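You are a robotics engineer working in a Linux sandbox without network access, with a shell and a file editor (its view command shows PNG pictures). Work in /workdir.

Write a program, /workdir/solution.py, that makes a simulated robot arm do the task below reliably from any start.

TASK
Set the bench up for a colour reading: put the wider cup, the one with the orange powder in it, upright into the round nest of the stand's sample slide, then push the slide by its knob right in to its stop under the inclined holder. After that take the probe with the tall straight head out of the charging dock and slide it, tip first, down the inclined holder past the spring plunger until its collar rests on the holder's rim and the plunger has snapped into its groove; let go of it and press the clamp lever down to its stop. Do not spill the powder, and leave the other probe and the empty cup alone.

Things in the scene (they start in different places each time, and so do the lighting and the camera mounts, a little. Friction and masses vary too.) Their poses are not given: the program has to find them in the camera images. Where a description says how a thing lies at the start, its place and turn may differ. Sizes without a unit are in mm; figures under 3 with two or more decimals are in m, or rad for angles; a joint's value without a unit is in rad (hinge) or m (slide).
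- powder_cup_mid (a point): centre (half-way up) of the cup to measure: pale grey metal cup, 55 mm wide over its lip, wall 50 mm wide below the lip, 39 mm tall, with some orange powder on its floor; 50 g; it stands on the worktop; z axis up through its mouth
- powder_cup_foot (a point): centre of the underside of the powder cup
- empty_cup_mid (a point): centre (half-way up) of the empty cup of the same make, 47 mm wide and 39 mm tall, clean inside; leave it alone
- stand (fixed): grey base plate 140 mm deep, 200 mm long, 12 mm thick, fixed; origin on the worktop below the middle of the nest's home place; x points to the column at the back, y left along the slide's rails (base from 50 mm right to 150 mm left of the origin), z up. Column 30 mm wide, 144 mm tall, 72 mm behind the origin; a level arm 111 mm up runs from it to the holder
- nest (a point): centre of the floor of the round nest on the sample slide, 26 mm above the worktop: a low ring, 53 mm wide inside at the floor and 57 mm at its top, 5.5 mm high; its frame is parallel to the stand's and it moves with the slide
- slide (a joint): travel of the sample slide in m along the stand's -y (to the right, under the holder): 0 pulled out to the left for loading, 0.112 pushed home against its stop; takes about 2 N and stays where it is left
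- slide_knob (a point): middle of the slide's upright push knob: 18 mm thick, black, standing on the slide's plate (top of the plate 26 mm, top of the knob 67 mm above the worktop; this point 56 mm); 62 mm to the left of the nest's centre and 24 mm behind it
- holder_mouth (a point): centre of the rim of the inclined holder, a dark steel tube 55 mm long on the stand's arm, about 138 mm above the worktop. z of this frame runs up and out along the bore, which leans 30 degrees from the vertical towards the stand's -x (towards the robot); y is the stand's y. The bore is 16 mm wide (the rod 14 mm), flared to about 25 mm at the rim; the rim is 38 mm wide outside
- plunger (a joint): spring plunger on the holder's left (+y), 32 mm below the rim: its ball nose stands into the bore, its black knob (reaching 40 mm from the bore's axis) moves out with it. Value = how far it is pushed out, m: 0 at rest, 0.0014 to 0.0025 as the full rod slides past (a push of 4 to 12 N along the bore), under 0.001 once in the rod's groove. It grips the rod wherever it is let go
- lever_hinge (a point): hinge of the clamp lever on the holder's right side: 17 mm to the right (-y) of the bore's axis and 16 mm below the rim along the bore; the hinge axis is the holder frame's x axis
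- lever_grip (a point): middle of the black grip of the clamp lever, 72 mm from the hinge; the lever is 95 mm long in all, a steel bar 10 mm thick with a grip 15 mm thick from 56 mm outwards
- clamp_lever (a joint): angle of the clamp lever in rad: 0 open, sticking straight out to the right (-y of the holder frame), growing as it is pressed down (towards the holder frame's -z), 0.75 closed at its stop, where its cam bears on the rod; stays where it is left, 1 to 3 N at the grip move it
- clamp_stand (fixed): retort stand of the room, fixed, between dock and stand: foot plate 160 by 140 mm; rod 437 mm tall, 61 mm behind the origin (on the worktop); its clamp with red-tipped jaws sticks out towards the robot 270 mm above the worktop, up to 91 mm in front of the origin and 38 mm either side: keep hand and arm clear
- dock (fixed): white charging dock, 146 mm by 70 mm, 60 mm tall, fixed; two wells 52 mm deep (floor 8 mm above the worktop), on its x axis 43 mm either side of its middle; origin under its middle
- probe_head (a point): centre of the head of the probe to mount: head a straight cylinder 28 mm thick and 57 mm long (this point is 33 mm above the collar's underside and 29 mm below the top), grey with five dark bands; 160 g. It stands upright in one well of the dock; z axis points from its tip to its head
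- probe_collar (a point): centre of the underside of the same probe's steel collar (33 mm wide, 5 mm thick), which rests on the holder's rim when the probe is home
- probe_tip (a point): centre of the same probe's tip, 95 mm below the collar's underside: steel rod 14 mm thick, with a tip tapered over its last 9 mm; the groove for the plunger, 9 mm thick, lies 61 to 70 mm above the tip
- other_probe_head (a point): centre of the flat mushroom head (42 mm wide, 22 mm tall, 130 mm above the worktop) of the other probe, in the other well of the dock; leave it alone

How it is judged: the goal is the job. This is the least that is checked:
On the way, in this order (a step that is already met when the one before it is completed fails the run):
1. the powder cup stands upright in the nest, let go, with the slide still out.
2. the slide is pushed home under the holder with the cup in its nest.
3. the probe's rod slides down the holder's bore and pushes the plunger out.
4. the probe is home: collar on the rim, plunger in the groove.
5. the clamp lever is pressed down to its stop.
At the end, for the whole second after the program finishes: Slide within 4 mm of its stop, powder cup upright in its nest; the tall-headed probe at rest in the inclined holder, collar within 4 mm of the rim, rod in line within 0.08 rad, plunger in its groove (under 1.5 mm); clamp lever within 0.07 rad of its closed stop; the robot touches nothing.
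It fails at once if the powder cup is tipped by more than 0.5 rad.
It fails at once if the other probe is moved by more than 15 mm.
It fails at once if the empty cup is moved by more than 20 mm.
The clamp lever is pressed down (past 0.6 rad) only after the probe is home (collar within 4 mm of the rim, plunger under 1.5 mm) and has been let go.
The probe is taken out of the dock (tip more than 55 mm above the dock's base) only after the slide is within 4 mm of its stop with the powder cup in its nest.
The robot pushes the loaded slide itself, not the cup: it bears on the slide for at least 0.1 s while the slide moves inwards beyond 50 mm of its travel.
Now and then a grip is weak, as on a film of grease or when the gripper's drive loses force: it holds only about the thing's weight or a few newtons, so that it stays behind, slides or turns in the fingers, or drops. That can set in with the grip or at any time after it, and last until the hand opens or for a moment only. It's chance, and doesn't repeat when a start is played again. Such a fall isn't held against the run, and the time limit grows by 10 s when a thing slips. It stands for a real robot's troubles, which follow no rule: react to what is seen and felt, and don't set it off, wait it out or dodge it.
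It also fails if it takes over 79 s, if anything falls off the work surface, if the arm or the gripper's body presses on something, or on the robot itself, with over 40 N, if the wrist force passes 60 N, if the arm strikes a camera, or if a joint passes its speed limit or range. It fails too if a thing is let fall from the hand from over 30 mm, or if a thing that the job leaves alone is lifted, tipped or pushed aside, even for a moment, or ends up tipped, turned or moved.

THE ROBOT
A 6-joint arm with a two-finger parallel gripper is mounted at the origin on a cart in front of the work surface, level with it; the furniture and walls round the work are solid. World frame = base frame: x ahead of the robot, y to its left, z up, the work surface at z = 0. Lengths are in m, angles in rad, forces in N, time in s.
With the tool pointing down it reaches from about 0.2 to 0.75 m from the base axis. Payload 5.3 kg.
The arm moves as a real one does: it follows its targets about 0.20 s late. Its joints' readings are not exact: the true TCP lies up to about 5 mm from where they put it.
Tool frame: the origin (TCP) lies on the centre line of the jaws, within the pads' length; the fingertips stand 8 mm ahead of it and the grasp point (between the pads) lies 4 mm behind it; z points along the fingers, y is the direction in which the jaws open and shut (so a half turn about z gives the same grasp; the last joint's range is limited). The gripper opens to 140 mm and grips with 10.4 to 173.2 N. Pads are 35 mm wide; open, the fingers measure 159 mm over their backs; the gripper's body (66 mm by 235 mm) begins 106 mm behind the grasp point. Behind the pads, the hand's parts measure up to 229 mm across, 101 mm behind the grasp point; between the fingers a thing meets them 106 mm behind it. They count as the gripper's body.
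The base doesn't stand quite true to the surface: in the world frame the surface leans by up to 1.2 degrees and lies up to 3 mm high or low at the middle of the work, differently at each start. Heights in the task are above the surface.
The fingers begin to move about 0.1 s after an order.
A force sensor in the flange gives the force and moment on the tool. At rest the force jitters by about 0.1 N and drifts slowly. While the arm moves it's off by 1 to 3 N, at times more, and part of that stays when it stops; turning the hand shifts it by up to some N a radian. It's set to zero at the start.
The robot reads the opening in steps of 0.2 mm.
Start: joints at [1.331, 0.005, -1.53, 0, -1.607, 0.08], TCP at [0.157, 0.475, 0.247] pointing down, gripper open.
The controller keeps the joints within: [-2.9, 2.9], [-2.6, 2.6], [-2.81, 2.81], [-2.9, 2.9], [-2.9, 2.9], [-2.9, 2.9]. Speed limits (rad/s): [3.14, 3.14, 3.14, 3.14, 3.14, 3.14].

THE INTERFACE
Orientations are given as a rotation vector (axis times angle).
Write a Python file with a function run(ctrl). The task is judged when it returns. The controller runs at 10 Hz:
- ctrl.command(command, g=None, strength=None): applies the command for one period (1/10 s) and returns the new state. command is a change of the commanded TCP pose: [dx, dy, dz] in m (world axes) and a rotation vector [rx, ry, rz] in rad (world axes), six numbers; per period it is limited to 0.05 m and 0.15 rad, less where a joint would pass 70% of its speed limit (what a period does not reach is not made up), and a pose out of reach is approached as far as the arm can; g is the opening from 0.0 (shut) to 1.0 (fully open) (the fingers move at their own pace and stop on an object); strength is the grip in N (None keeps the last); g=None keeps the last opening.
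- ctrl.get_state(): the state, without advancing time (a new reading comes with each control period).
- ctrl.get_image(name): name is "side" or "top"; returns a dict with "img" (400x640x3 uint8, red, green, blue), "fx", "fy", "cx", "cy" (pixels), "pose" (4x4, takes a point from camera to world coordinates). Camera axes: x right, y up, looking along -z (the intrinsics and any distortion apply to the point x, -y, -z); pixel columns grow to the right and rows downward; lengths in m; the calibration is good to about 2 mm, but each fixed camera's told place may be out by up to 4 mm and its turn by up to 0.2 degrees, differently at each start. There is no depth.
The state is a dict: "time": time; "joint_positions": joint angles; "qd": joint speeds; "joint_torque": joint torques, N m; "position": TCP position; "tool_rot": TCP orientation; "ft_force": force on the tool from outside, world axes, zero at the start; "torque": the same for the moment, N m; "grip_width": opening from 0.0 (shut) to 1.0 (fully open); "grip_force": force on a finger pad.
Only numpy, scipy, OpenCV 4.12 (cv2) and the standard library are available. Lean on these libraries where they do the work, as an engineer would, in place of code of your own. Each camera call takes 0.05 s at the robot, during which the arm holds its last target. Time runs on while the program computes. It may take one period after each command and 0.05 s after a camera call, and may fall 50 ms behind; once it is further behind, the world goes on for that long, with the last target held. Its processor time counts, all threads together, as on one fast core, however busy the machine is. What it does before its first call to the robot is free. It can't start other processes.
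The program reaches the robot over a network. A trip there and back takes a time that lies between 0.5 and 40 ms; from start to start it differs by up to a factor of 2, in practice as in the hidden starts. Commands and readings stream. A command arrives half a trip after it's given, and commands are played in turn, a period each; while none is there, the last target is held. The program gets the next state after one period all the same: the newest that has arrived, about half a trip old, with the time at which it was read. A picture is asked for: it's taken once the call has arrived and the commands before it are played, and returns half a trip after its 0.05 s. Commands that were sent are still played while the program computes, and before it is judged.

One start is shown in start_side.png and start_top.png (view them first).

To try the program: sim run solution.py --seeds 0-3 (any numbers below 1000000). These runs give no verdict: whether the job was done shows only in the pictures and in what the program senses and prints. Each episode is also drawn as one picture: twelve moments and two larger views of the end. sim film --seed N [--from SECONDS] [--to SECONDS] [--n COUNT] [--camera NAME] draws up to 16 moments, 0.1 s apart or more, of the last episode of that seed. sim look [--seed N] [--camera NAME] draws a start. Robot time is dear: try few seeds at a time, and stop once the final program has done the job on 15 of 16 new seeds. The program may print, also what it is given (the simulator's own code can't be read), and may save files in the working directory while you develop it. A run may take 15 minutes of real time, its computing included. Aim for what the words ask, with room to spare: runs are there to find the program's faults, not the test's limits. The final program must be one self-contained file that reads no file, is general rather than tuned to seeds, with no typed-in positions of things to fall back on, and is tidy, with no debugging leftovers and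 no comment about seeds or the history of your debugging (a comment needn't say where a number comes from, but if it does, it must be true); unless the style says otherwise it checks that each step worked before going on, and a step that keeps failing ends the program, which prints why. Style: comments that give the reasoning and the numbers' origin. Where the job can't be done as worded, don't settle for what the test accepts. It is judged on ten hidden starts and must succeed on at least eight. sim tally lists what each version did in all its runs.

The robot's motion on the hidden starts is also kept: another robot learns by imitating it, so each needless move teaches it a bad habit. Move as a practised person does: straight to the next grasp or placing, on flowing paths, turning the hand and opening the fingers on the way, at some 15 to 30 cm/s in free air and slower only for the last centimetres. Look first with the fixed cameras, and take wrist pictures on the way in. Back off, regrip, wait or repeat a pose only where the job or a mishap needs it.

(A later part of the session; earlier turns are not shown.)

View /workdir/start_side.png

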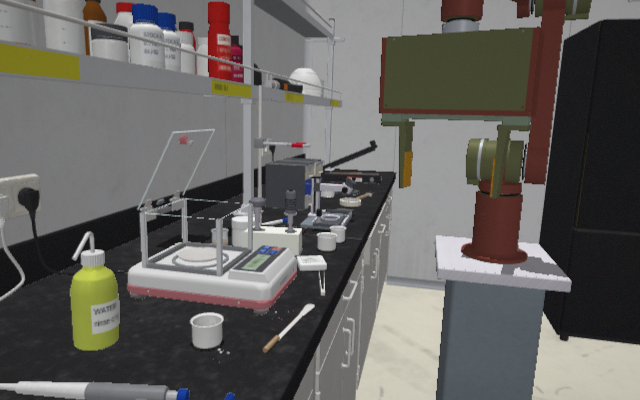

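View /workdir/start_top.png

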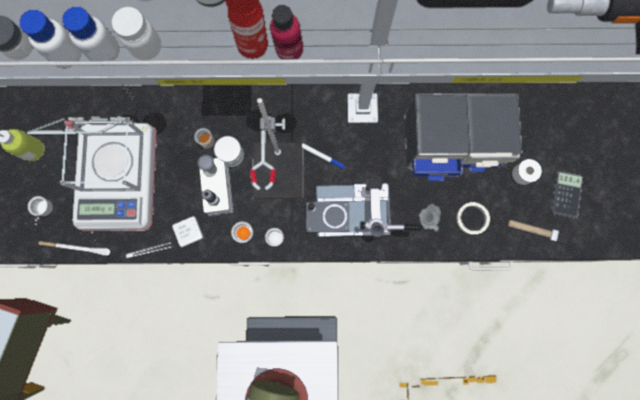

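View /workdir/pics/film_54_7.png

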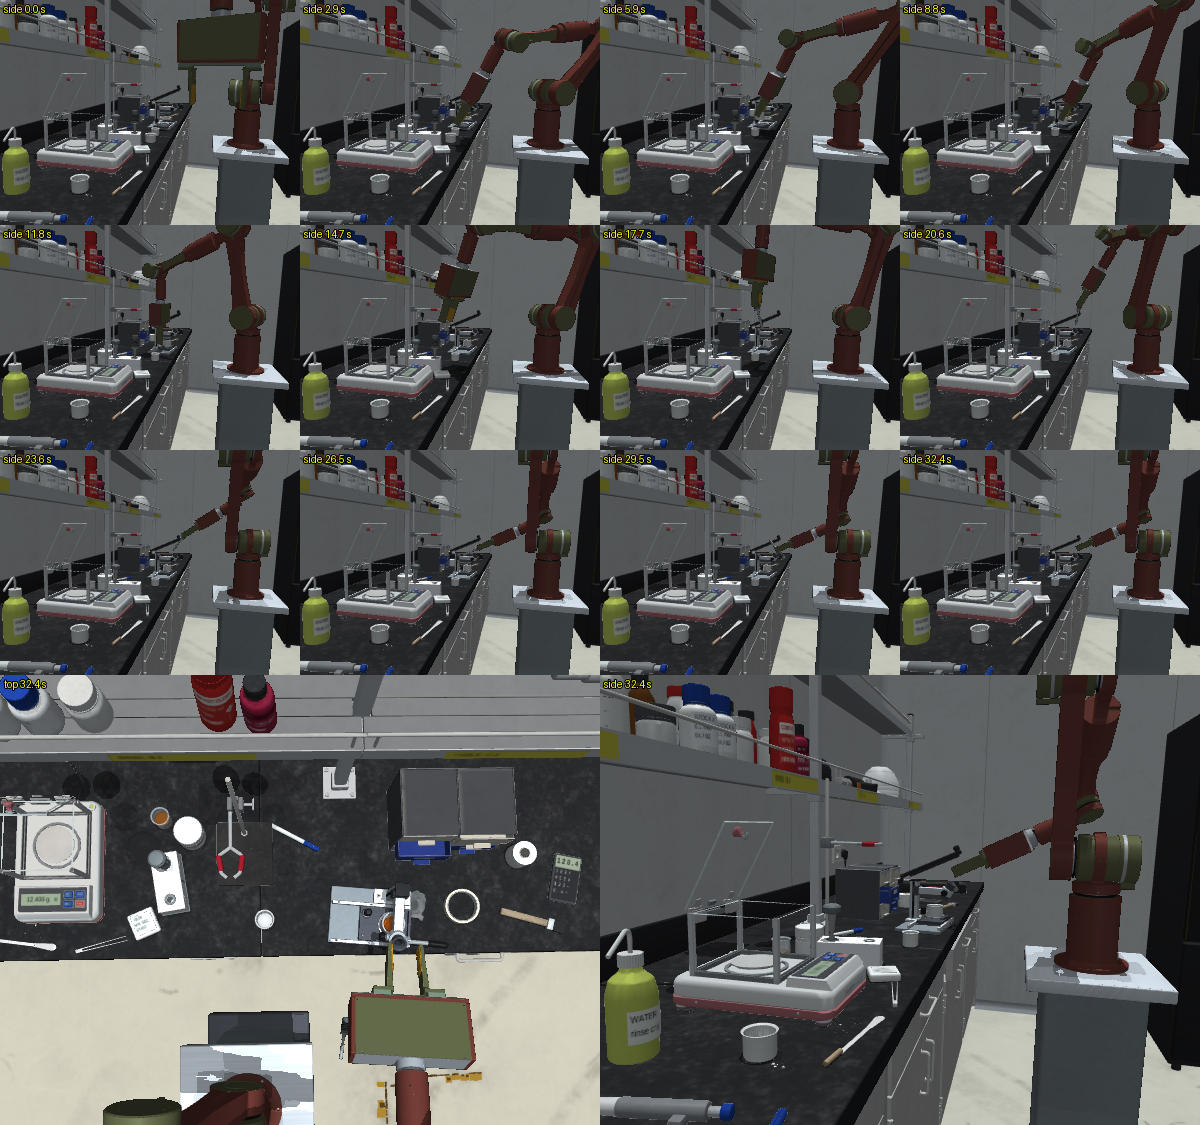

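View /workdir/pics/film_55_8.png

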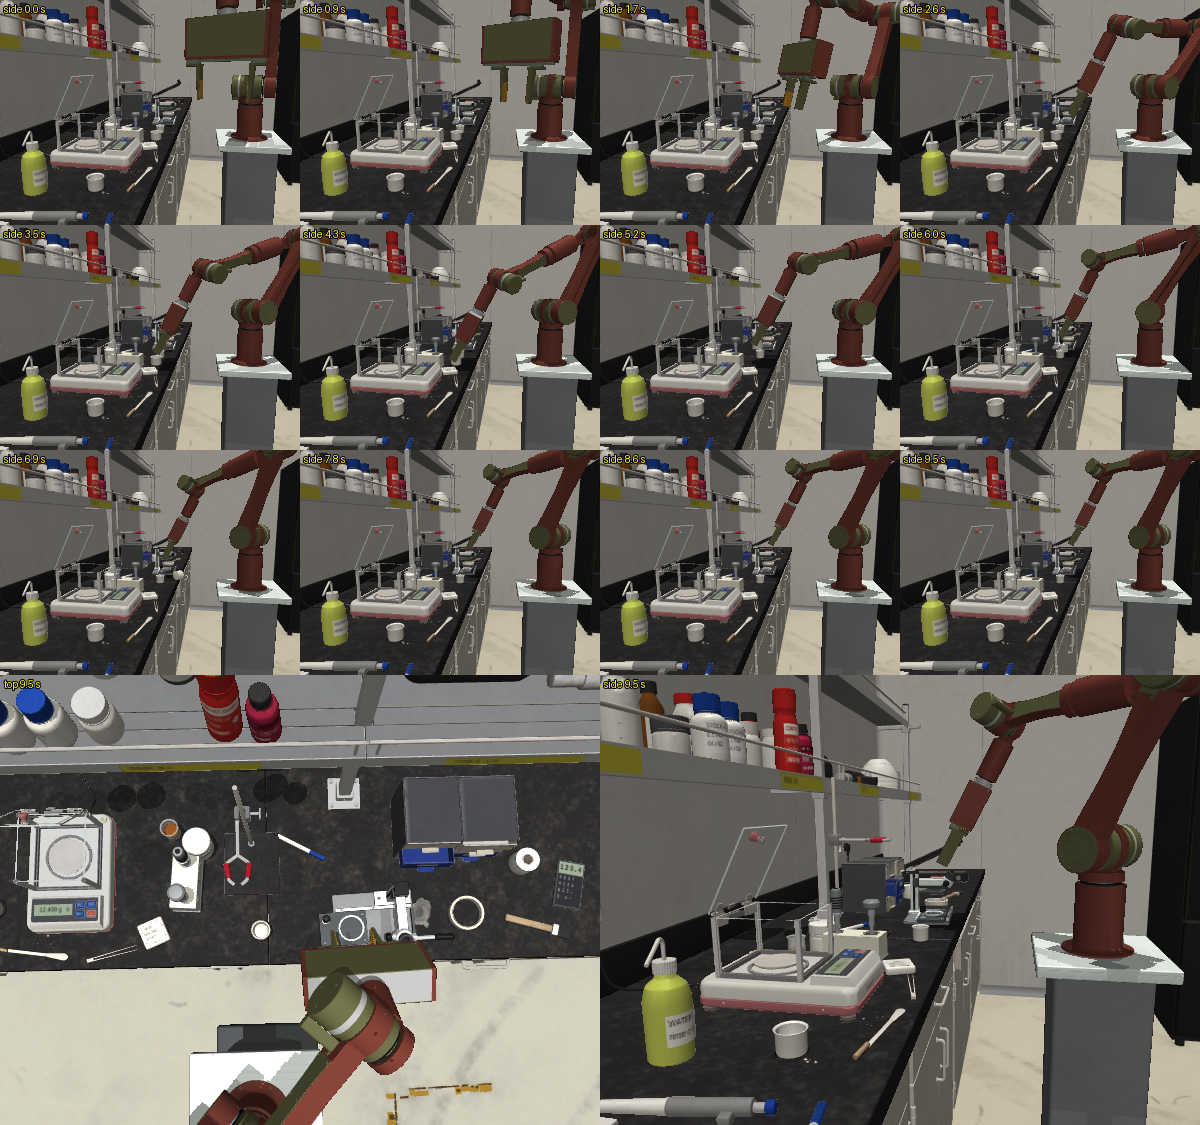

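```bash
cd /workdir; sed -n '316,$p' p1.py; cat p2.py
```

```bash
cd /workdir; sed -n '1,235p' p3.py; cat th2.py; python3 th2.py 7
```

```text
    """Fit the two probes' outlines and the far edge of the dock's white top."""
    tall, other = place(np.array([[WELL_OFFSET, 0, 0], [-WELL_OFFSET, 0, 0]]), origin, yaw)
    crown = tall + (COLLAR_IN_DOCK + PROBE_TOP) * EZ
    outlines = np.vstack([flanks(side, tall, EZ, 0.014, 0.112, 0.160, 8), flanks(side, tall, EZ, 0.007, 0.066, 0.09, 5),
                          flanks(side, other, EZ, 0.021, 0.124, 0.136, 4), flanks(side, other, EZ, 0.007, 0.066, 0.10, 6),
                          line(crown + [-0.008, -0.01, 0], crown + [0.008, -0.01, 0], EZ, 8),
                          line(other + [-0.012, -0.015, 0.141], other + [0.012, -0.015, 0.141], EZ, 10)])
    far = -np.sign(np.cos(yaw))
    rim = line([-0.068, far * 0.035, DOCK_TOP], [0.068, far * 0.035, DOCK_TOP], EZ, 24)
    return side_offset(side, place(rim, origin, yaw), outlines)


class Scene:
    """Where things stand at the start, in the top camera's idea of the world."""

    def __init__(self, top_shot, side_shot):
        top, side = View(top_shot), View(side_shot)

        # The worktop's lean of up to 1.2 degrees can put the stand 11 mm above or below the dock. The
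        # side camera's own height error is the same for both, so the difference gives the slope along y.
        self.slope = 0.0
        stand, dock = find_stand(top, self.height), find_dock(top, self.height)
        rise = dock_side_offset(side, *dock)[2] - stand_side_offset(side, *stand)[2]
        self.slope = float(np.clip(rise / (dock[0][1] - stand[0][1]), -0.021, 0.021))

        self.origin, self.yaw, self.travel = find_stand(top, self.height)
        self.dock, self.dock_yaw = find_dock(top, self.height)
        self.axes = Rotation.from_rotvec(self.slope * EX).as_matrix() @ yawed(self.yaw)
        self.holder = self.axes @ HOLDER
        self.mouth = self.origin + self.axes @ MOUTH
        self.clamp, self.empty = find_clamp(top), find_empty_cup(top)

        # Shift the side picture's centre so that both cameras agree about the holder.
        offset = stand_side_offset(side, self.origin, self.yaw, self.travel)
        self.side_shift = side.pixels(self.mouth + offset) - side.pixels(self.mouth)
        self.top, self.side = top, side
        side.centre = side.centre + self.side_shift

    def height(self, y):
        return self.slope * y

    def nest(self, travel):
        return self.origin + self.axes @ [0, SLIDE_TRAVEL - travel, NEST_FLOOR]

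    def knob(self, travel):
        return self.nest(travel) + self.axes @ (KNOB - NEST_FLOOR * EZ)


def hand_error(top, position, axes, width):
    """How far (x, y) the top camera sees the tilted hand from where the joints put it, or None."""
    edges = [line([0.033, -0.11, -0.112], [0.033, 0.11, -0.112], EX, 16)]     # the body's lower front edge
    eye = (top.eye - position) @ axes
    for s in (1, -1):
        pad, back = s * width / 2, s * (width / 2 + FINGER)
        # Where the camera sees a finger's broad face, the outline is that face's far edge.
        for y, out in ((pad, -s), (back, s)):
            if (eye[1] - y) * out > 0:
                edges.append(line([0.015, y, FINGERTIP], [-0.005, y, FINGERTIP], out * EY, 12))
            else:
                edges.append(line([PAD, y, FINGERTIP - 0.004], [PAD, y, -0.035], out * EY, 12))
        edges.append(line([PAD, pad + s * 0.002, FINGERTIP], [PAD, back - s * 0.002, FINGERTIP], EX + EZ, 4))
    model = position + np.vstack(edges) @ axes.T
    xy, evidence = search(lambda p: vote(top.steps(model + level(p, 0.0)[:, None])), [0, 0], [0.016, 0.016], cells=17)
    print('hand',(xy*1e3).round(1),round(evidence,1)) #DBG
    return level(xy, 0.0) if evidence > 2.5 else None


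def fit_powder(shot, foot, reach, half_arc):
    """The cup's foot near a guess, from its powder, or None.

    Over the stand the pale lip is lost among ring and rails, while the orange stands out. Only an arc is
    used, since the cup's wall, and the hand if it is there, hide the side towards the camera and the robot.
    """
    top = View(shot, lambda rgb: rgb[..., 0] - rgb[..., 2])
    middle = np.arctan2(*(foot - top.eye)[1::-1]) if half_arc > 1.5 else 0.0
    edge = circle([0, 0, POWDER_TOP], POWDER_RADIUS, span=(middle - half_arc, middle + half_arc))
    xy, evidence = search(lambda p: vote(top.steps(edge + level(p, foot[2])[:, None])),
                          foot[:2], [reach, reach], cells=11)
    print('powder',((xy-foot[:2])*1e3).round(1),round(evidence,1)) #DBG
    return level(xy, foot[2]) if evidence > 5.0 else None


def probe_outline(view, collar, axis, from_side):
    """Edges of a probe's rod, leaving out the groove, relative to its collar. From above, the collar
    hides the rod's upper end; from the side, its underside and the tip also show."""
    side = unit(np.cross(axis, collar - view.eye))
    stretches = [(0.037, 0.084, 14)] + [(0.005, 0.022, 6)] * from_side
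    edges = [line(s * 0.007 * side - a * axis, s * 0.007 * side - b * axis, s * side, count)
             for s in (1, -1) for a, b, count in stretches]
    if from_side:
        edges += [line(s * 0.011 * side, s * 0.015 * side, -axis, 5) for s in (1, -1)]
        edges.append(line(-0.002 * side - ROD_LENGTH * axis, 0.002 * side - ROD_LENGTH * axis, -axis, 5))
    return np.vstack(edges)


def fit_held_probe(top, side, angle, depth):
    """The probe in the hand: its collar in the tool frame, its turn about the jaws' axis, and the evidence.

    top and side are (view, TCP, tool axes); angle and depth are what is expected of the turn and of the
    collar's distance from the TCP. The pads keep the probe in their plane, but a weak grip lets it swing
    and slide there.
    """
    def pitched(a):
        return Rotation.from_rotvec(np.multiply.outer(a, EY)).as_matrix()

    def score(p, sights):
        """Rows of p: the turn, then the collar's place across the pads, between them and along the probe."""
        total = 0.0
        for sight in sights:
            view, position, axes = sight
            frame = axes @ pitched(best[0])
            model = probe_outline(view, position + frame @ best[1:], -frame[:, 2], sight is side) @ frame
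            total += vote(view.steps(position + (model + p[:, None, 1:]) @ np.swapaxes(axes @ pitched(p[:, 0]), 1, 2)))
        return total / len(sights)

    # The side camera looks along the jaws' axis and finds the swing and the slide; the top one adds the
    # rest. The last stage turns the model about the rod's middle, which leaves the other figures alone.
    swing, across, between, along = np.eye(4)
    pivot = swing - (depth + 0.05) * across
    best = np.array([angle, 0.0, 0.0, depth])
    for sights, moves, reach, cells, rounds in (([side], [swing, across], [0.65, 0.014], 33, 2),
                                                ([side], [along], [0.035], 47, 2),
                                                ([top], [between], [0.012], 17, 2),
                                                ([top, side], [pivot, across, between, along],
                                                 [0.06, 0.003, 0.002, 0.003], 4, 6)):
        amounts, evidence = search(lambda q: score(best + q @ moves, sights), np.zeros(len(moves)), reach, cells, rounds)
        best = best + amounts @ moves
    print('probe',round(best[0],3),(best[1:]*1e3).round(1),round(evidence,1)) #DBG
    return pitched(best[0]) @ best[1:], best[0], evidence


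def probe_standout(side, scene, guess):
    """How far the probe's collar stands off the holder's rim, or None if it is not seen there.

    From the side the steel collar is a bright band between the dark head and the dark holder.
    """
    across, left, axis = scene.holder.T
    angle = np.linspace(-0.8, 0.8, 12)[:, None] + np.arctan2(*((side.eye - scene.mouth) @ scene.holder)[:2])
    face = scene.mouth + 0.0165 * (np.sin(angle) * across + np.cos(angle) * left)
    band = np.vstack([pairs(face, -axis), pairs(face + 0.0065 * axis, axis)])
    (out,), evidence = search(lambda p: vote(side.steps(band + (p * axis)[:, None])), [guess], [0.014], cells=29)
    print('standout',round(out*1e3,1),round(evidence,1)) #DBG
    return out if evidence > 1.5 else None


# ---------------------------------------------------------------------------------------------- moving

PERIOD, OPENING = 0.1, 0.140
FREE, ACCELERATION = 0.28, 0.7          # speed in free air, m/s; m/s2
CREEP = 0.012                           # the arm gives 6 N/mm sideways and stops 0.25 s late (runs): 18 N
SETTLING = 0.13                         # time constant with which the arm closes in on a target (runs)
TURN_RADIUS = 0.25                      # a turn of 1 rad is paced like this much travel


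def pose(position, yaw, tilt):
    """The hand's pose as one vector. Yaw 0 has the jaws along y; tilt leans the wrist towards the robot."""
    return np.array([*position, yaw, tilt])


def attitude(yaw, tilt):
    """The tool's axes as columns; yaw and tilt may be batches."""
    angles = np.stack(np.broadcast_arrays(yaw, -np.asarray(tilt), np.pi), axis=-1)
    return Rotation.from_euler("ZYX", angles).as_matrix()


def timed(start, waypoints):
    """Poses a period apart along waypoints (pose, speed up to it, corner radius), from rest to rest."""
    weight = np.array([1, 1, 1, TURN_RADIUS, TURN_RADIUS])
    corners = [start * weight] + [w[0] * weight for w in waypoints]
    points, limits = [corners[0]], [0.0]

    def add(new, speed):
        points.extend(new)
        limits.extend([speed] * len(new))

    for i, (_, speed, radius) in enumerate(waypoints, 1):
        here = corners[i]
        if i == len(waypoints):
            add(np.linspace(points[-1], here, 40)[1:], speed)
            break
        back, ahead = points[-1] - here, corners[i + 1] - here
        lengths = np.linalg.norm(back) + 1e-9, np.linalg.norm(ahead) + 1e-9
        radius = min(radius, 0.95 * lengths[0], 0.6 * lengths[1])
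        entry, leave = here + back * radius / lengths[0], here + ahead * radius / lengths[1]
        add(np.linspace(points[-1], entry, 40)[1:], speed)
        bend = np.linalg.norm(back / lengths[0] + ahead / lengths[1]) + 1e-6
        t = np.linspace(0, 1, 20)[1:, None]
        add((1 - t) ** 2 * entry + 2 * t * (1 - t) * here + t ** 2 * leave,
            min(max(speed, waypoints[i][1]), np.sqrt(2 * ACCELERATION * radius / bend) + 0.01))
    points, speed = np.array(points), np.array(limits)
    gaps = np.linalg.norm(np.diff(points, axis=0), axis=1)
    speed[-1] = 0.0
    for i in range(len(gaps)):
        speed[i + 1] = min(speed[i + 1], np.sqrt(speed[i] ** 2 + 2 * ACCELERATION * gaps[i]))
    for i in reversed(range(len(gaps))):
        speed[i] = min(speed[i], np.sqrt(speed[i + 1] ** 2 + 2 * ACCELERATION * gaps[i]))
    times = np.r_[0, np.cumsum(2 * gaps / (speed[1:] + speed[:-1] + 1e-9))]
    ticks = np.linspace(0, times[-1], max(int(np.ceil(times[-1] / PERIOD)), 1) + 1)[1:]
    return np.column_stack([np.interp(ticks, times, column) for column in points.T]) / weight


class Arm:
    """The robot, with the pose last commanded and the last few readings."""

    def __init__(self, ctrl):
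        self.ctrl = ctrl
        self.states = deque([ctrl.get_state()], maxlen=5)
        self.target = pose(self.position, np.arctan2(self.axes[1, 0], self.axes[0, 0]), 0.0)
        self.commanded = Rotation.from_matrix(self.axes)
        self.free_force = np.zeros(3)   # what the sensor reads when nothing is touched
        self.holding = None             # width of what the fingers hold
        self.strength = 0.0

    @property
    def position(self):
        return self.states[-1]["position"]

    @property
    def axes(self):
        return Rotation.from_rotvec(self.states[-1]["tool_rot"]).as_matrix()

    @property
    def width(self):
        return self.states[-1]["grip_width"] * OPENING

    def grip_is_weak(self):
        return self.states[-1]["grip_force"] < 0.7 * self.strength

    def step(self, target=None, width=None, strength=None):
        target = self.target if target is None else target
        turn = Rotation.from_matrix(attitude(*target[3:]))
        change = np.r_[target[:3] - self.target[:3], (turn * self.commanded.inv()).as_rotvec()]
        self.states.append(self.ctrl.command(change, None if width is None else width / OPENING, strength))
        self.target, self.commanded = target, turn
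        if self.holding and self.width < 0.6 * self.holding:
            self.holding = None
            raise Mishap("it slipped out of the fingers")

    def moved(self, change):
        return self.target + pose(change, 0, 0)

    def go(self, *waypoints, width=None, once=lambda: True, unless=lambda: False):
        """Follow waypoints, setting the fingers to width as soon as once() is true. Breaks off,
        returning False, if unless() comes true.

        The force reading wanders by up to 1 N a period and is jolted by up to 5 N (runs), so 15 N against
        the motion, counted from a zero that follows the wandering, is a knock.
        """
        for target in timed(self.target, waypoints):
            if unless():
                return False
            heading = unit(target[:3] - self.position + 1e-9)
            self.step(target, width if once() else None)
            force = self.states[-1]["ft_force"] - self.free_force
            self.free_force = self.free_force + np.clip(force, -1.0, 1.0)
            if -force @ heading > 15:
                self.step(pose(self.position - 0.003 * heading, *self.target[3:]))
                raise Mishap("the hand ran into something")
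        return True

    def felt(self, force_zero, moment_zero):
        """Force on the fingertips. Across the hand it is taken from the moment, which is far steadier
        than the force reading; the sensor sits 0.26 m behind the TCP (runs)."""
        along, state = self.axes[:, 2], self.states[-1]
        return (along * (along @ (state["ft_force"] - force_zero))
                + np.cross(state["torque"] - moment_zero, along) / 0.26)

    def feel(self, direction, distance, limit, speed=lambda done: CREEP, give=0.0):
        """Advance until something pushes back, and stop pushing. False if nothing does within distance.

        limit (N) and speed are functions of the way done. With give, the hand also steps aside, every
        period, by that much per newton of sideways force.
        """
        zero = [np.median([s[key] for s in self.states], axis=0) for key in ("ft_force", "torque")]
        done = 0.0
        while done < distance:
            force = self.felt(*zero)
            against = -force @ direction
            if against > limit(done):
                self.step(self.moved(direction * (direction @ (self.position - self.target[:3]) - 0.001)))
                self.step()
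                return True
            aside = force + against * direction
            aside *= give * max(0.0, 1 - 0.5 / (np.linalg.norm(aside) + 1e-9))      # under 0.5 N is noise
            advance = PERIOD * speed(done)
            self.step(self.moved(advance * direction + np.clip(aside, -0.001, 0.001)))
            done += advance
        return False

    def grip(self, size, strength):
        """Close on a thing of the given width and wait until the fingers have stopped on it."""
        for i in range(12):
            self.step(width=0.0, strength=strength)
            if i >= 2 and abs(self.states[-2]["grip_width"] * OPENING - self.width) < 0.001:
                break
        if abs(self.width - size) > 0.006:
            raise Mishap(f"the fingers closed to {self.width * 1000:.0f} mm, not to {size * 1000:.0f}")
        self.holding, self.strength = size, strength

    def release(self, width):
        self.holding = None
        for _ in range(8):
            self.step(width=width)
            if self.width > width - 0.010:
                break

    def look(self, *cameras):
        """Pictures, each with the TCP and tool axes at its moment, for the arm is still settling then."""
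        before = self.states[-1]
        shots = [self.ctrl.get_image(camera) for camera in cameras]
        self.step()
        # The time between the two readings, less the period, went on the camera calls in equal parts,
        # each of which ends with its 0.05 s. Meanwhile the arm closed in on its target exponentially.
        gap = self.states[-1]["time"] - before["time"]
        moments = np.maximum((gap - PERIOD) * np.arange(1, len(shots) + 1) / len(shots) - 0.05, 0.0)
        shares = np.expm1(-moments / SETTLING) / np.expm1(-gap / SETTLING)
        turns = Rotation.from_rotvec([before["tool_rot"], self.states[-1]["tool_rot"]])
        return [(shot, (1 - share) * before["position"] + share * self.position,
                 turns.mean([1 - share, share]).as_matrix()) for shot, share in zip(shots, shares)]


# -------------------------------------------------------------------------------------------- planning

def chain(start, end, radius, count):
    """Spheres (x, y, z, radius) in a row, standing in for an obstacle."""
    return np.column_stack([np.linspace(start, end, count), np.full(count, radius)])


def fixtures(scene):
    """The room's obstacles, counted from the clamp's red jaws (pictures).

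    The clamp's tips are 28 mm before the jaws and its rod 122 mm behind. The shelf's edge is 167 mm behind,
    with its underside 0.39 m up. The balance's side, which its lid carries up to 0.325 m, is 327 mm left.
    """
    jaws = scene.clamp
    rod, shelf, balance = jaws + [0.122, -0.012, 0], jaws[0] + 0.167, jaws[1] + 0.327
    return np.vstack(
        [chain(jaws + [x, -0.027, 0], jaws + [x, 0.027, 0], 0.011, 5) for x in (-0.018, 0.0, 0.018, 0.036)]
        + [chain(jaws, jaws + 0.12 * EX, 0.008, 10), chain(rod - 0.015 * EY, rod + 0.010 * EY, 0.018, 3),
           chain(rod - 0.05 * EZ, rod + 0.167 * EZ, 0.007, 14)]
        + [chain([shelf + 0.04, 0.0, z], [shelf + 0.04, 0.4, z], 0.04, 17) for z in (0.415, 0.45, 0.485, 0.52)]
        + [chain([jaws[0] - 0.07, balance + 0.04, z], [shelf, balance + 0.04, z], 0.04, 11)
           for z in (0.195, 0.23, 0.265, 0.30)])


def in_dock(scene, *point):
    return scene.dock + yawed(scene.dock_yaw) @ point


def other_probe(scene):
    return chain(in_dock(scene, -WELL_OFFSET, 0, 0.08), in_dock(scene, -WELL_OFFSET, 0, 0.125), 0.022, 4)


def holder_and_column(scene):
    across, left, bore = scene.holder.T
    rim = [scene.mouth - 0.008 * bore + 0.011 * (np.cos(a) * across + np.sin(a) * left) for a in np.arange(0, 6, 0.785)]
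    column = scene.origin + scene.axes @ [0.072, 0, 0.136]
    return np.vstack([np.column_stack([rim, np.full(8, 0.008)])]
                     + [chain(column + y * left - 0.01 * EX, column + y * left + 0.01 * EX, 0.009, 2) for y in (-0.01, 0.01)])


def around_cup(scene):
    """Everything that may stand near the powder cup."""
    knob = scene.knob(scene.travel)
    return np.vstack(
        [fixtures(scene), other_probe(scene), holder_and_column(scene),
         chain(in_dock(scene, WELL_OFFSET, 0, 0.08), in_dock(scene, WELL_OFFSET, 0, 0.155), 0.017, 6),
         chain(scene.empty - 0.03 * EZ, scene.empty - 0.005 * EZ, EMPTY_LIP, 3),
         chain(knob - 0.02 * EZ, knob + 0.002 * EZ, KNOB_RADIUS, 3)]
        + [chain(in_dock(scene, -0.063, y, 0.05), in_dock(scene, 0.063, y, 0.05), 0.012, 12) for y in (-0.025, 0.025)]
        + [chain(in_dock(scene, x, -0.025, 0.05), in_dock(scene, x, 0.025, 0.05), 0.012, 5) for x in (-0.063, 0.063)])


def clearance(spheres, positions, axes, width):
    """Least gap between the spheres and the hand, in any of its positions.

    The hand is four boxes (middle, half sizes): body, wrist and fingers. The body ends 238 mm behind the
    TCP and the wrist is 66 mm thick (pictures).
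    """
    finger = width / 2 + 0.006
    boxes = np.array([[[0, 0, -0.1715], [0.033, 0.1175, 0.0665]], [[0, 0, -0.33], [0.033, 0.033, 0.092]],
                      [[0, finger, -0.05], [PAD, 0.006, 0.058]], [[0, -finger, -0.05], [PAD, 0.006, 0.058]]])
    local = (spheres[:, :3] - np.asarray(positions)[:, None, None]) @ axes
    outside = np.maximum(np.abs(local - boxes[:, :1]) - boxes[:, 1:], 0)
    return np.min(np.sqrt(np.einsum("...i,...i", outside, outside)) - spheres[:, 3])


def roomiest(options, room, enough):
    """The plainest (yaw, tilt) that has enough room, or else the one that has most."""
    gaps = []
    for option in sorted(options, key=lambda o: abs(o[0]) + 3 * o[1]):
        gaps.append((room(*option), option))
        if gaps[-1][0] >= enough:
            break
    gap, option = max(gaps)
    print('room',np.round(option,2),round(gap,4)) #DBG
    if gap < 0.002:
        raise Failure("there is no room for the hand")
    return option
```

```text


# --------------------------------------------------------------------------------------------- the job

# The hand leans back while it handles the cup: its tall body then stays clear of the retort clamp, and
# the top camera sees the fingertips and the cup's front half.
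CUP_TILT = 0.46
CUP_DEPTH = 0.010       # TCP past the lip; any deeper and the body would near the holder at the nest
CUP_WIDTH, CUP_OPEN, CUP_FORCE = 0.052, 0.076, 20.0              # the fingers stop at 52 mm (runs)
PROBE_DEPTH = 0.027     # TCP above the collar's underside: the pads cover 43 mm of the head
PROBE_OPEN, PROBE_FORCE = 0.056, 40.0
OUT_OF_WELL = 0.064     # the wells are 52 mm deep


class Job:
    def __init__(self, ctrl):
        self.arm = Arm(ctrl)
        self.scene = Scene(ctrl.get_image("top"), ctrl.get_image("side"))
        self.error = np.zeros(3)        # where the cameras see the hand, less where the joints put it
        self.dock_error = np.zeros(3)   # the same as found at the cup, the nearest place to the dock
        self.plan_probe_grasp()

    def at(self, point, yaw, tilt):
        """The pose that brings the TCP to a point given in the cameras' world."""
        return pose(point - self.error, yaw, tilt)

    def take(self, width, strength, *waypoints, free_at):
        """Grip a thing and carry it off. If the grip gives way before the thing is free_at up, it is set
        back and gripped afresh; after that the quickest way to put it down is to go on."""
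        arm = self.arm
        start = arm.target
        for _ in range(3):
            arm.step()                  # the arm is still some mm behind its target
            arm.grip(width, strength)
            if arm.go(*waypoints, unless=lambda: arm.grip_is_weak() and arm.target[2] < start[2] + free_at):
                return
            print("The grip is weak; gripping afresh.")
            if arm.target[2] > start[2]:
                arm.go((start, 0.06, 0))
                arm.step()
            arm.release(width + 0.020)
        raise Failure("the grip stays weak")

    # -- cup

    def load_cup(self, again):
        arm, scene = self.arm, self.scene
        top = scene.top
        if again:
            # Draw back along the fingers until the camera sees what lies below them.
            arm.release(CUP_OPEN)
            arm.go((arm.moved(-max(0.16 - arm.target[2], 0.04) * arm.axes[:, 2]), 0.2, 0))
            shot = arm.ctrl.get_image("top")
            top = View(shot)
        lip = find_powder_cup(top, 0.0)
        if lip is not None:
            # A cup that has been dropped may stand on the slide.
            x, y, _ = (lip - scene.nest(scene.travel)) @ scene.axes
            lip = find_powder_cup(top, scene.height(lip[1]) + NEST_FLOOR * (abs(x) < 0.06 and y < 0.08))
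        if lip is None:
            raise Mishap("the powder cup was not found")
        if not (again and self.cup_is_seated(shot)):
            self.reach_cup(lip)
            self.move_cup()

    def cup_is_seated(self, shot):
        """In the nest the cup is up to 3 mm from the middle (runs); on the ring it is further out."""
        nest = self.scene.nest(self.scene.travel)
        foot = fit_powder(shot, nest, 0.010, 1.9)
        return foot is not None and np.linalg.norm(foot - nest) < 0.004

    def reach_cup(self, lip):
        arm, spheres = self.arm, around_cup(self.scene)

        def room(yaw, tilt):
            axes = attitude(yaw, tilt)
            grasp = lip + CUP_DEPTH * axes[:, 2]
            return clearance(spheres, [grasp, grasp - 0.03 * axes[:, 2], grasp - 0.07 * axes[:, 2],
                                       grasp + 0.04 * EZ, grasp + 0.08 * EZ], axes, CUP_OPEN)

        yaw, tilt = roomiest([(yaw, CUP_TILT) for yaw in np.linspace(-1.2, 1.2, 25)], room, 0.012)
        along = attitude(yaw, tilt)[:, 2]
        grasp = lip + CUP_DEPTH * along

        # Come in along the fingers. With the tips just above the lip, see where the hand really is.
        way = [(self.at(grasp - 0.052 * along, yaw, tilt), 0.20, 0)]
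        if np.linalg.norm(arm.position - grasp) > 0.2:
            way.insert(0, (self.at(grasp - 0.12 * along - 0.03 * EX, yaw, tilt), FREE, 0.07))
        arm.go(*way, width=CUP_OPEN)
        (shot, position, axes), = arm.look("top")
        error = hand_error(View(shot, warmth), position, axes, arm.width)
        if error is None:
            raise Mishap("the fingers were not seen over the cup")
        self.error = self.dock_error = error
        arm.go((self.at(grasp - 0.038 * along, yaw, tilt), 0.10, 0.008), (self.at(grasp, yaw, tilt), 0.10, 0))

    def move_cup(self):
        arm, scene = self.arm, self.scene
        nest = scene.nest(scene.travel)
        above_foot = CUP_HEIGHT * EZ + CUP_DEPTH * attitude(scene.yaw, CUP_TILT)[:, 2]

        def foot_at(height):
            # Aimed 1 mm short, since touching down bends the leaning hand 1.5 mm forwards (runs).
            return self.at(nest + above_foot + height * EZ - 0.001 * EX, scene.yaw, CUP_TILT)

        # Carry the foot 11 mm above the slide's knob, the tallest thing on the way.
        carry = foot_at(0.052)
        lift = arm.moved((carry[2] - arm.target[2]) * EZ)
        self.take(CUP_WIDTH, CUP_FORCE, (lift, 0.20, 0.035), (carry, 0.25, 0.02), (foot_at(0.024), 0.12, 0),
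                  free_at=0.035)

        # The nest catches only 3.5 mm of error, so look at hand and cup where they hang above it.
        (shot, position, axes), = arm.look("top")
        error = hand_error(View(shot, warmth), position, axes, arm.width)
        self.error = hand = self.error if error is None else error
        foot = fit_powder(shot, position - above_foot + hand, 0.006, 0.9)
        if foot is not None:
            self.error = foot - (position - above_foot)

        arm.go((foot_at(0.015), 0.06, 0.004), (foot_at(0.006), 0.05, 0))
        landed = arm.feel(-EZ, 0.018, lambda done: 2.5, give=0.0001)
        print('landed',landed,(arm.position-foot_at(0)[:3]).round(4)) #DBG
        if not landed:
            raise Mishap("the cup met no floor")
        self.error = hand
        arm.release(0.070)              # leaves 8 mm between the left finger and the knob
        arm.go((arm.moved(-0.060 * arm.axes[:, 2]), 0.18, 0))
        if not self.cup_is_seated(arm.ctrl.get_image("top")):
            raise Mishap("the cup is not seated in the nest")

    # -- slide

    def push_slide(self, again):
        """Push the knob with the back of the shut fingers, which is 35 mm wide and needs no fine aim."""
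        arm, scene = self.arm, self.scene
        left, start = scene.axes[:, 1], scene.travel - 0.012

        def pushing(travel, skew, tilt, up=0.0):
            back = (KNOB_RADIUS + FINGER) * yawed(scene.yaw + skew)[:, 1]
            return self.at(scene.knob(travel) + back + (0.002 + up) * EZ, scene.yaw + skew, tilt)

        # The body is about as long as the gap between retort clamp and holder. Where they are close, the
        # hand is skewed and leans a little, so that its ends pass in front of one and behind the other.
        spheres = np.vstack([fixtures(scene), holder_and_column(scene)])

        def room(skew, tilt):
            way = [pushing(start, skew, tilt, up=0.04)] + [pushing(t, skew, tilt) for t in np.linspace(start, SLIDE_TRAVEL, 5)]
            return clearance(spheres, np.array(way)[:, :3] + self.error, attitude(scene.yaw + skew, tilt), 0.0)

        hand = roomiest(itertools.product((0.0, 0.2, 0.35, 0.5), (0.0, 0.1, 0.2, 0.3)), room, 0.015)
        way = [(pushing(start, *hand, up=0.050), 0.22, 0.025), (pushing(start, *hand), 0.14, 0.010),
               (pushing(SLIDE_TRAVEL - 0.007, *hand), 0.11, 0)]
        if again:
            way.insert(0, (arm.moved(0.01 * left + 0.04 * EZ), 0.12, 0.02))
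        arm.go(*way, width=0.0)
        arm.step()
        stopped = arm.feel(-left, 0.016, lambda done: 4.0)      # on top of the slide's 2 N
        short = left @ (arm.position - pushing(SLIDE_TRAVEL, *hand)[:3])
        print('slide',stopped,round(short*1e3,1)) #DBG
        if not stopped or short > 0.007:
            raise Mishap("the slide did not reach its stop")

    # -- probe

    def plan_probe_grasp(self):
        """Choose how the hand takes the probe. Between clamp, shelf and balance it may have to lean."""
        scene = self.scene
        self.head = in_dock(scene, WELL_OFFSET, 0, COLLAR_IN_DOCK + PROBE_DEPTH)
        spheres = np.vstack([fixtures(scene), other_probe(scene)])

        def room(yaw, tilt):
            return clearance(spheres, [self.above_probe(up, yaw, tilt) for up in (0.0, 0.03, OUT_OF_WELL, 0.11, 0.15)],
                             attitude(yaw, tilt), PROBE_OPEN)

        self.probe_yaw, self.probe_tilt = roomiest(
            itertools.product(np.linspace(-1.2, 1.2, 25), (0.0, 0.15, 0.3, 0.45)), room, 0.016)

    def above_probe(self, up, yaw, tilt):
        """The way to and from the grasp: straight up until the rod is out, then back along the fingers."""
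        along = attitude(yaw, tilt)[:, 2]
        return self.head + min(up, OUT_OF_WELL) * EZ + max(up - OUT_OF_WELL, 0.0) * along / along[2]

    def by_dock(self, up):
        return self.at(self.above_probe(up, self.probe_yaw, self.probe_tilt), self.probe_yaw, self.probe_tilt)

    def before_clamp(self, y, z, share):
        """A pose in front of the retort clamp, 75 mm off its tips, with a share of the grasp's turn."""
        x = min(self.scene.clamp[0] - 0.105, self.head[0] - 0.02)
        return self.at(np.array([x, self.scene.clamp[1] + y, z]), share * self.probe_yaw, share * self.probe_tilt)

    def mount_probe(self, again):
        arm, scene = self.arm, self.scene
        self.error = self.dock_error
        way = [(self.by_dock(0.095), FREE, 0.03), (self.by_dock(0.05), 0.16, 0.01), (self.by_dock(0.0), 0.12, 0)]
        if again:
            arm.release(PROBE_OPEN)
            if np.linalg.norm((arm.position - self.head)[:2]) > 0.06:
                raise Failure("the probe has been dropped")
            way = way[-1:] if arm.target[2] < self.head[2] + 0.06 else way[-2:]
        else:
            # Draw away from the knob, rising until the body is above the clamp and the tips above the probes.
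            beside = min(arm.target[1] + 0.08 - scene.clamp[1], -0.15)
            way = [(arm.moved(0.015 * scene.axes[:, 1] + 0.035 * EZ), 0.20, 0.02),
                   (self.before_clamp(beside, 0.18, 0.0), FREE, 0.08),
                   (self.before_clamp(0.08, 0.23, 0.9), FREE, 0.06)] + way
        arm.go(*way, width=PROBE_OPEN, once=lambda: arm.position[2] > 0.09)
        self.seat_probe(self.insert_probe())

    def insert_probe(self):
        """Carry the probe to the holder and slide it in; returns how far short of home the hand stopped."""
        arm, scene = self.arm, self.scene
        bore = scene.holder[:, 2]
        yaw, lean = np.arctan2(-bore[1], -bore[0]), np.arccos(bore[2])      # these take up the worktop's slope
        turn = self.probe_tilt                                              # of the hand against the probe
        collar = PROBE_DEPTH * np.array([-np.sin(turn), 0, np.cos(turn)])   # in the tool frame

        def tip_at(out, steeper=0.0):
            """The pose with the probe's tip on the bore's axis, this far outside the rim."""
            tip = collar + ROD_LENGTH * np.array([-np.sin(turn), 0, np.cos(turn)])
            tilt = lean + turn - steeper
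            return pose(scene.mouth + out * bore - attitude(yaw, tilt) @ tip, yaw, tilt)

        # From the far well the way leads over the other probe, 141 mm tall. The standoff leaves room for
        # a probe that has slid down in the fingers.
        rise = 0.165 if np.cos(scene.dock_yaw) > 0 else 0.125
        standoff = 0.035
        self.take(HEAD_WIDTH, PROBE_FORCE,
                  (self.by_dock(OUT_OF_WELL), 0.15, 0.008), (self.by_dock(rise), 0.22, 0.04),
                  (self.before_clamp(0.08, 0.295, 0.8), FREE, 0.06),
                  (tip_at(standoff + 0.015), FREE, 0.03), (tip_at(standoff), 0.10, 0), free_at=0.055)

        for _ in range(3):
            # See how the probe lies in the hand. The cameras' and the joints' errors go into the result,
            # which is just what aiming needs.
            (top, *top_hand), (side, *side_hand) = arm.look("top", "side")
from util import *
from p1 import *
import sys
ims=[]
for sd in sys.argv[1:]:
  L,I=pickle.load(open(f'logs/s{sd}.pkl','rb'));sc=Scene(I[0][2],I[1][2])
  for j in range(2,len(I)-1):
    if not(I[j][1]=='top' and I[j+1][1]=='side' and I[j][0]==I[j+1][0] and I[j][0]<len(L)): continue
    a=L[I[j][0]-1][1];b=L[I[j][0]][1]
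    V=[View(I[j][2],change_from(sc.top)),View(I[j+1][2],change_from(sc.side),sc.side_shift)]
    S=[(v,(1-w)*a['position']+w*b['position'],Rotation.from_rotvec([a['tool_rot'],b['tool_rot']]).mean([1-w,w]).as_matrix()) for v,w in zip(V,(.3,.72))]
    c,an,e=fit_held_probe(*S,0,.027)
    for v,p,R in S:
        ax=-R@[np.sin(an),0,np.cos(an)];C=p+R@c
        u=v.pixels(C-.02*ax).astype(int)-32
        im=cv2.resize(v.rgb[u[1]:u[1]+64,u[0]:u[0]+64,::-1].astype(np.uint8),None,fx=6,fy=6,interpolation=cv2.INTER_CUBIC)
        e=probe_outline(v,C,ax,v is V[1])+C
        for q in (v.pixels((e[::2]+e[1::2])/2)-u+.5)*6: cv2.circle(im,tuple(q.astype(int)),1,(0,0,255),-1)
        ims.append(im)
while len(ims)%4: ims.append(0*ims[0])
cv2.imwrite('pics/a.png',np.vstack([np.hstack(ims[i:i+4]) for i in range(0,len(ims),4)]))
probe -0.608 [ 2.  -3.1 41.2] 2.5
```

View /workdir/pics/a.png

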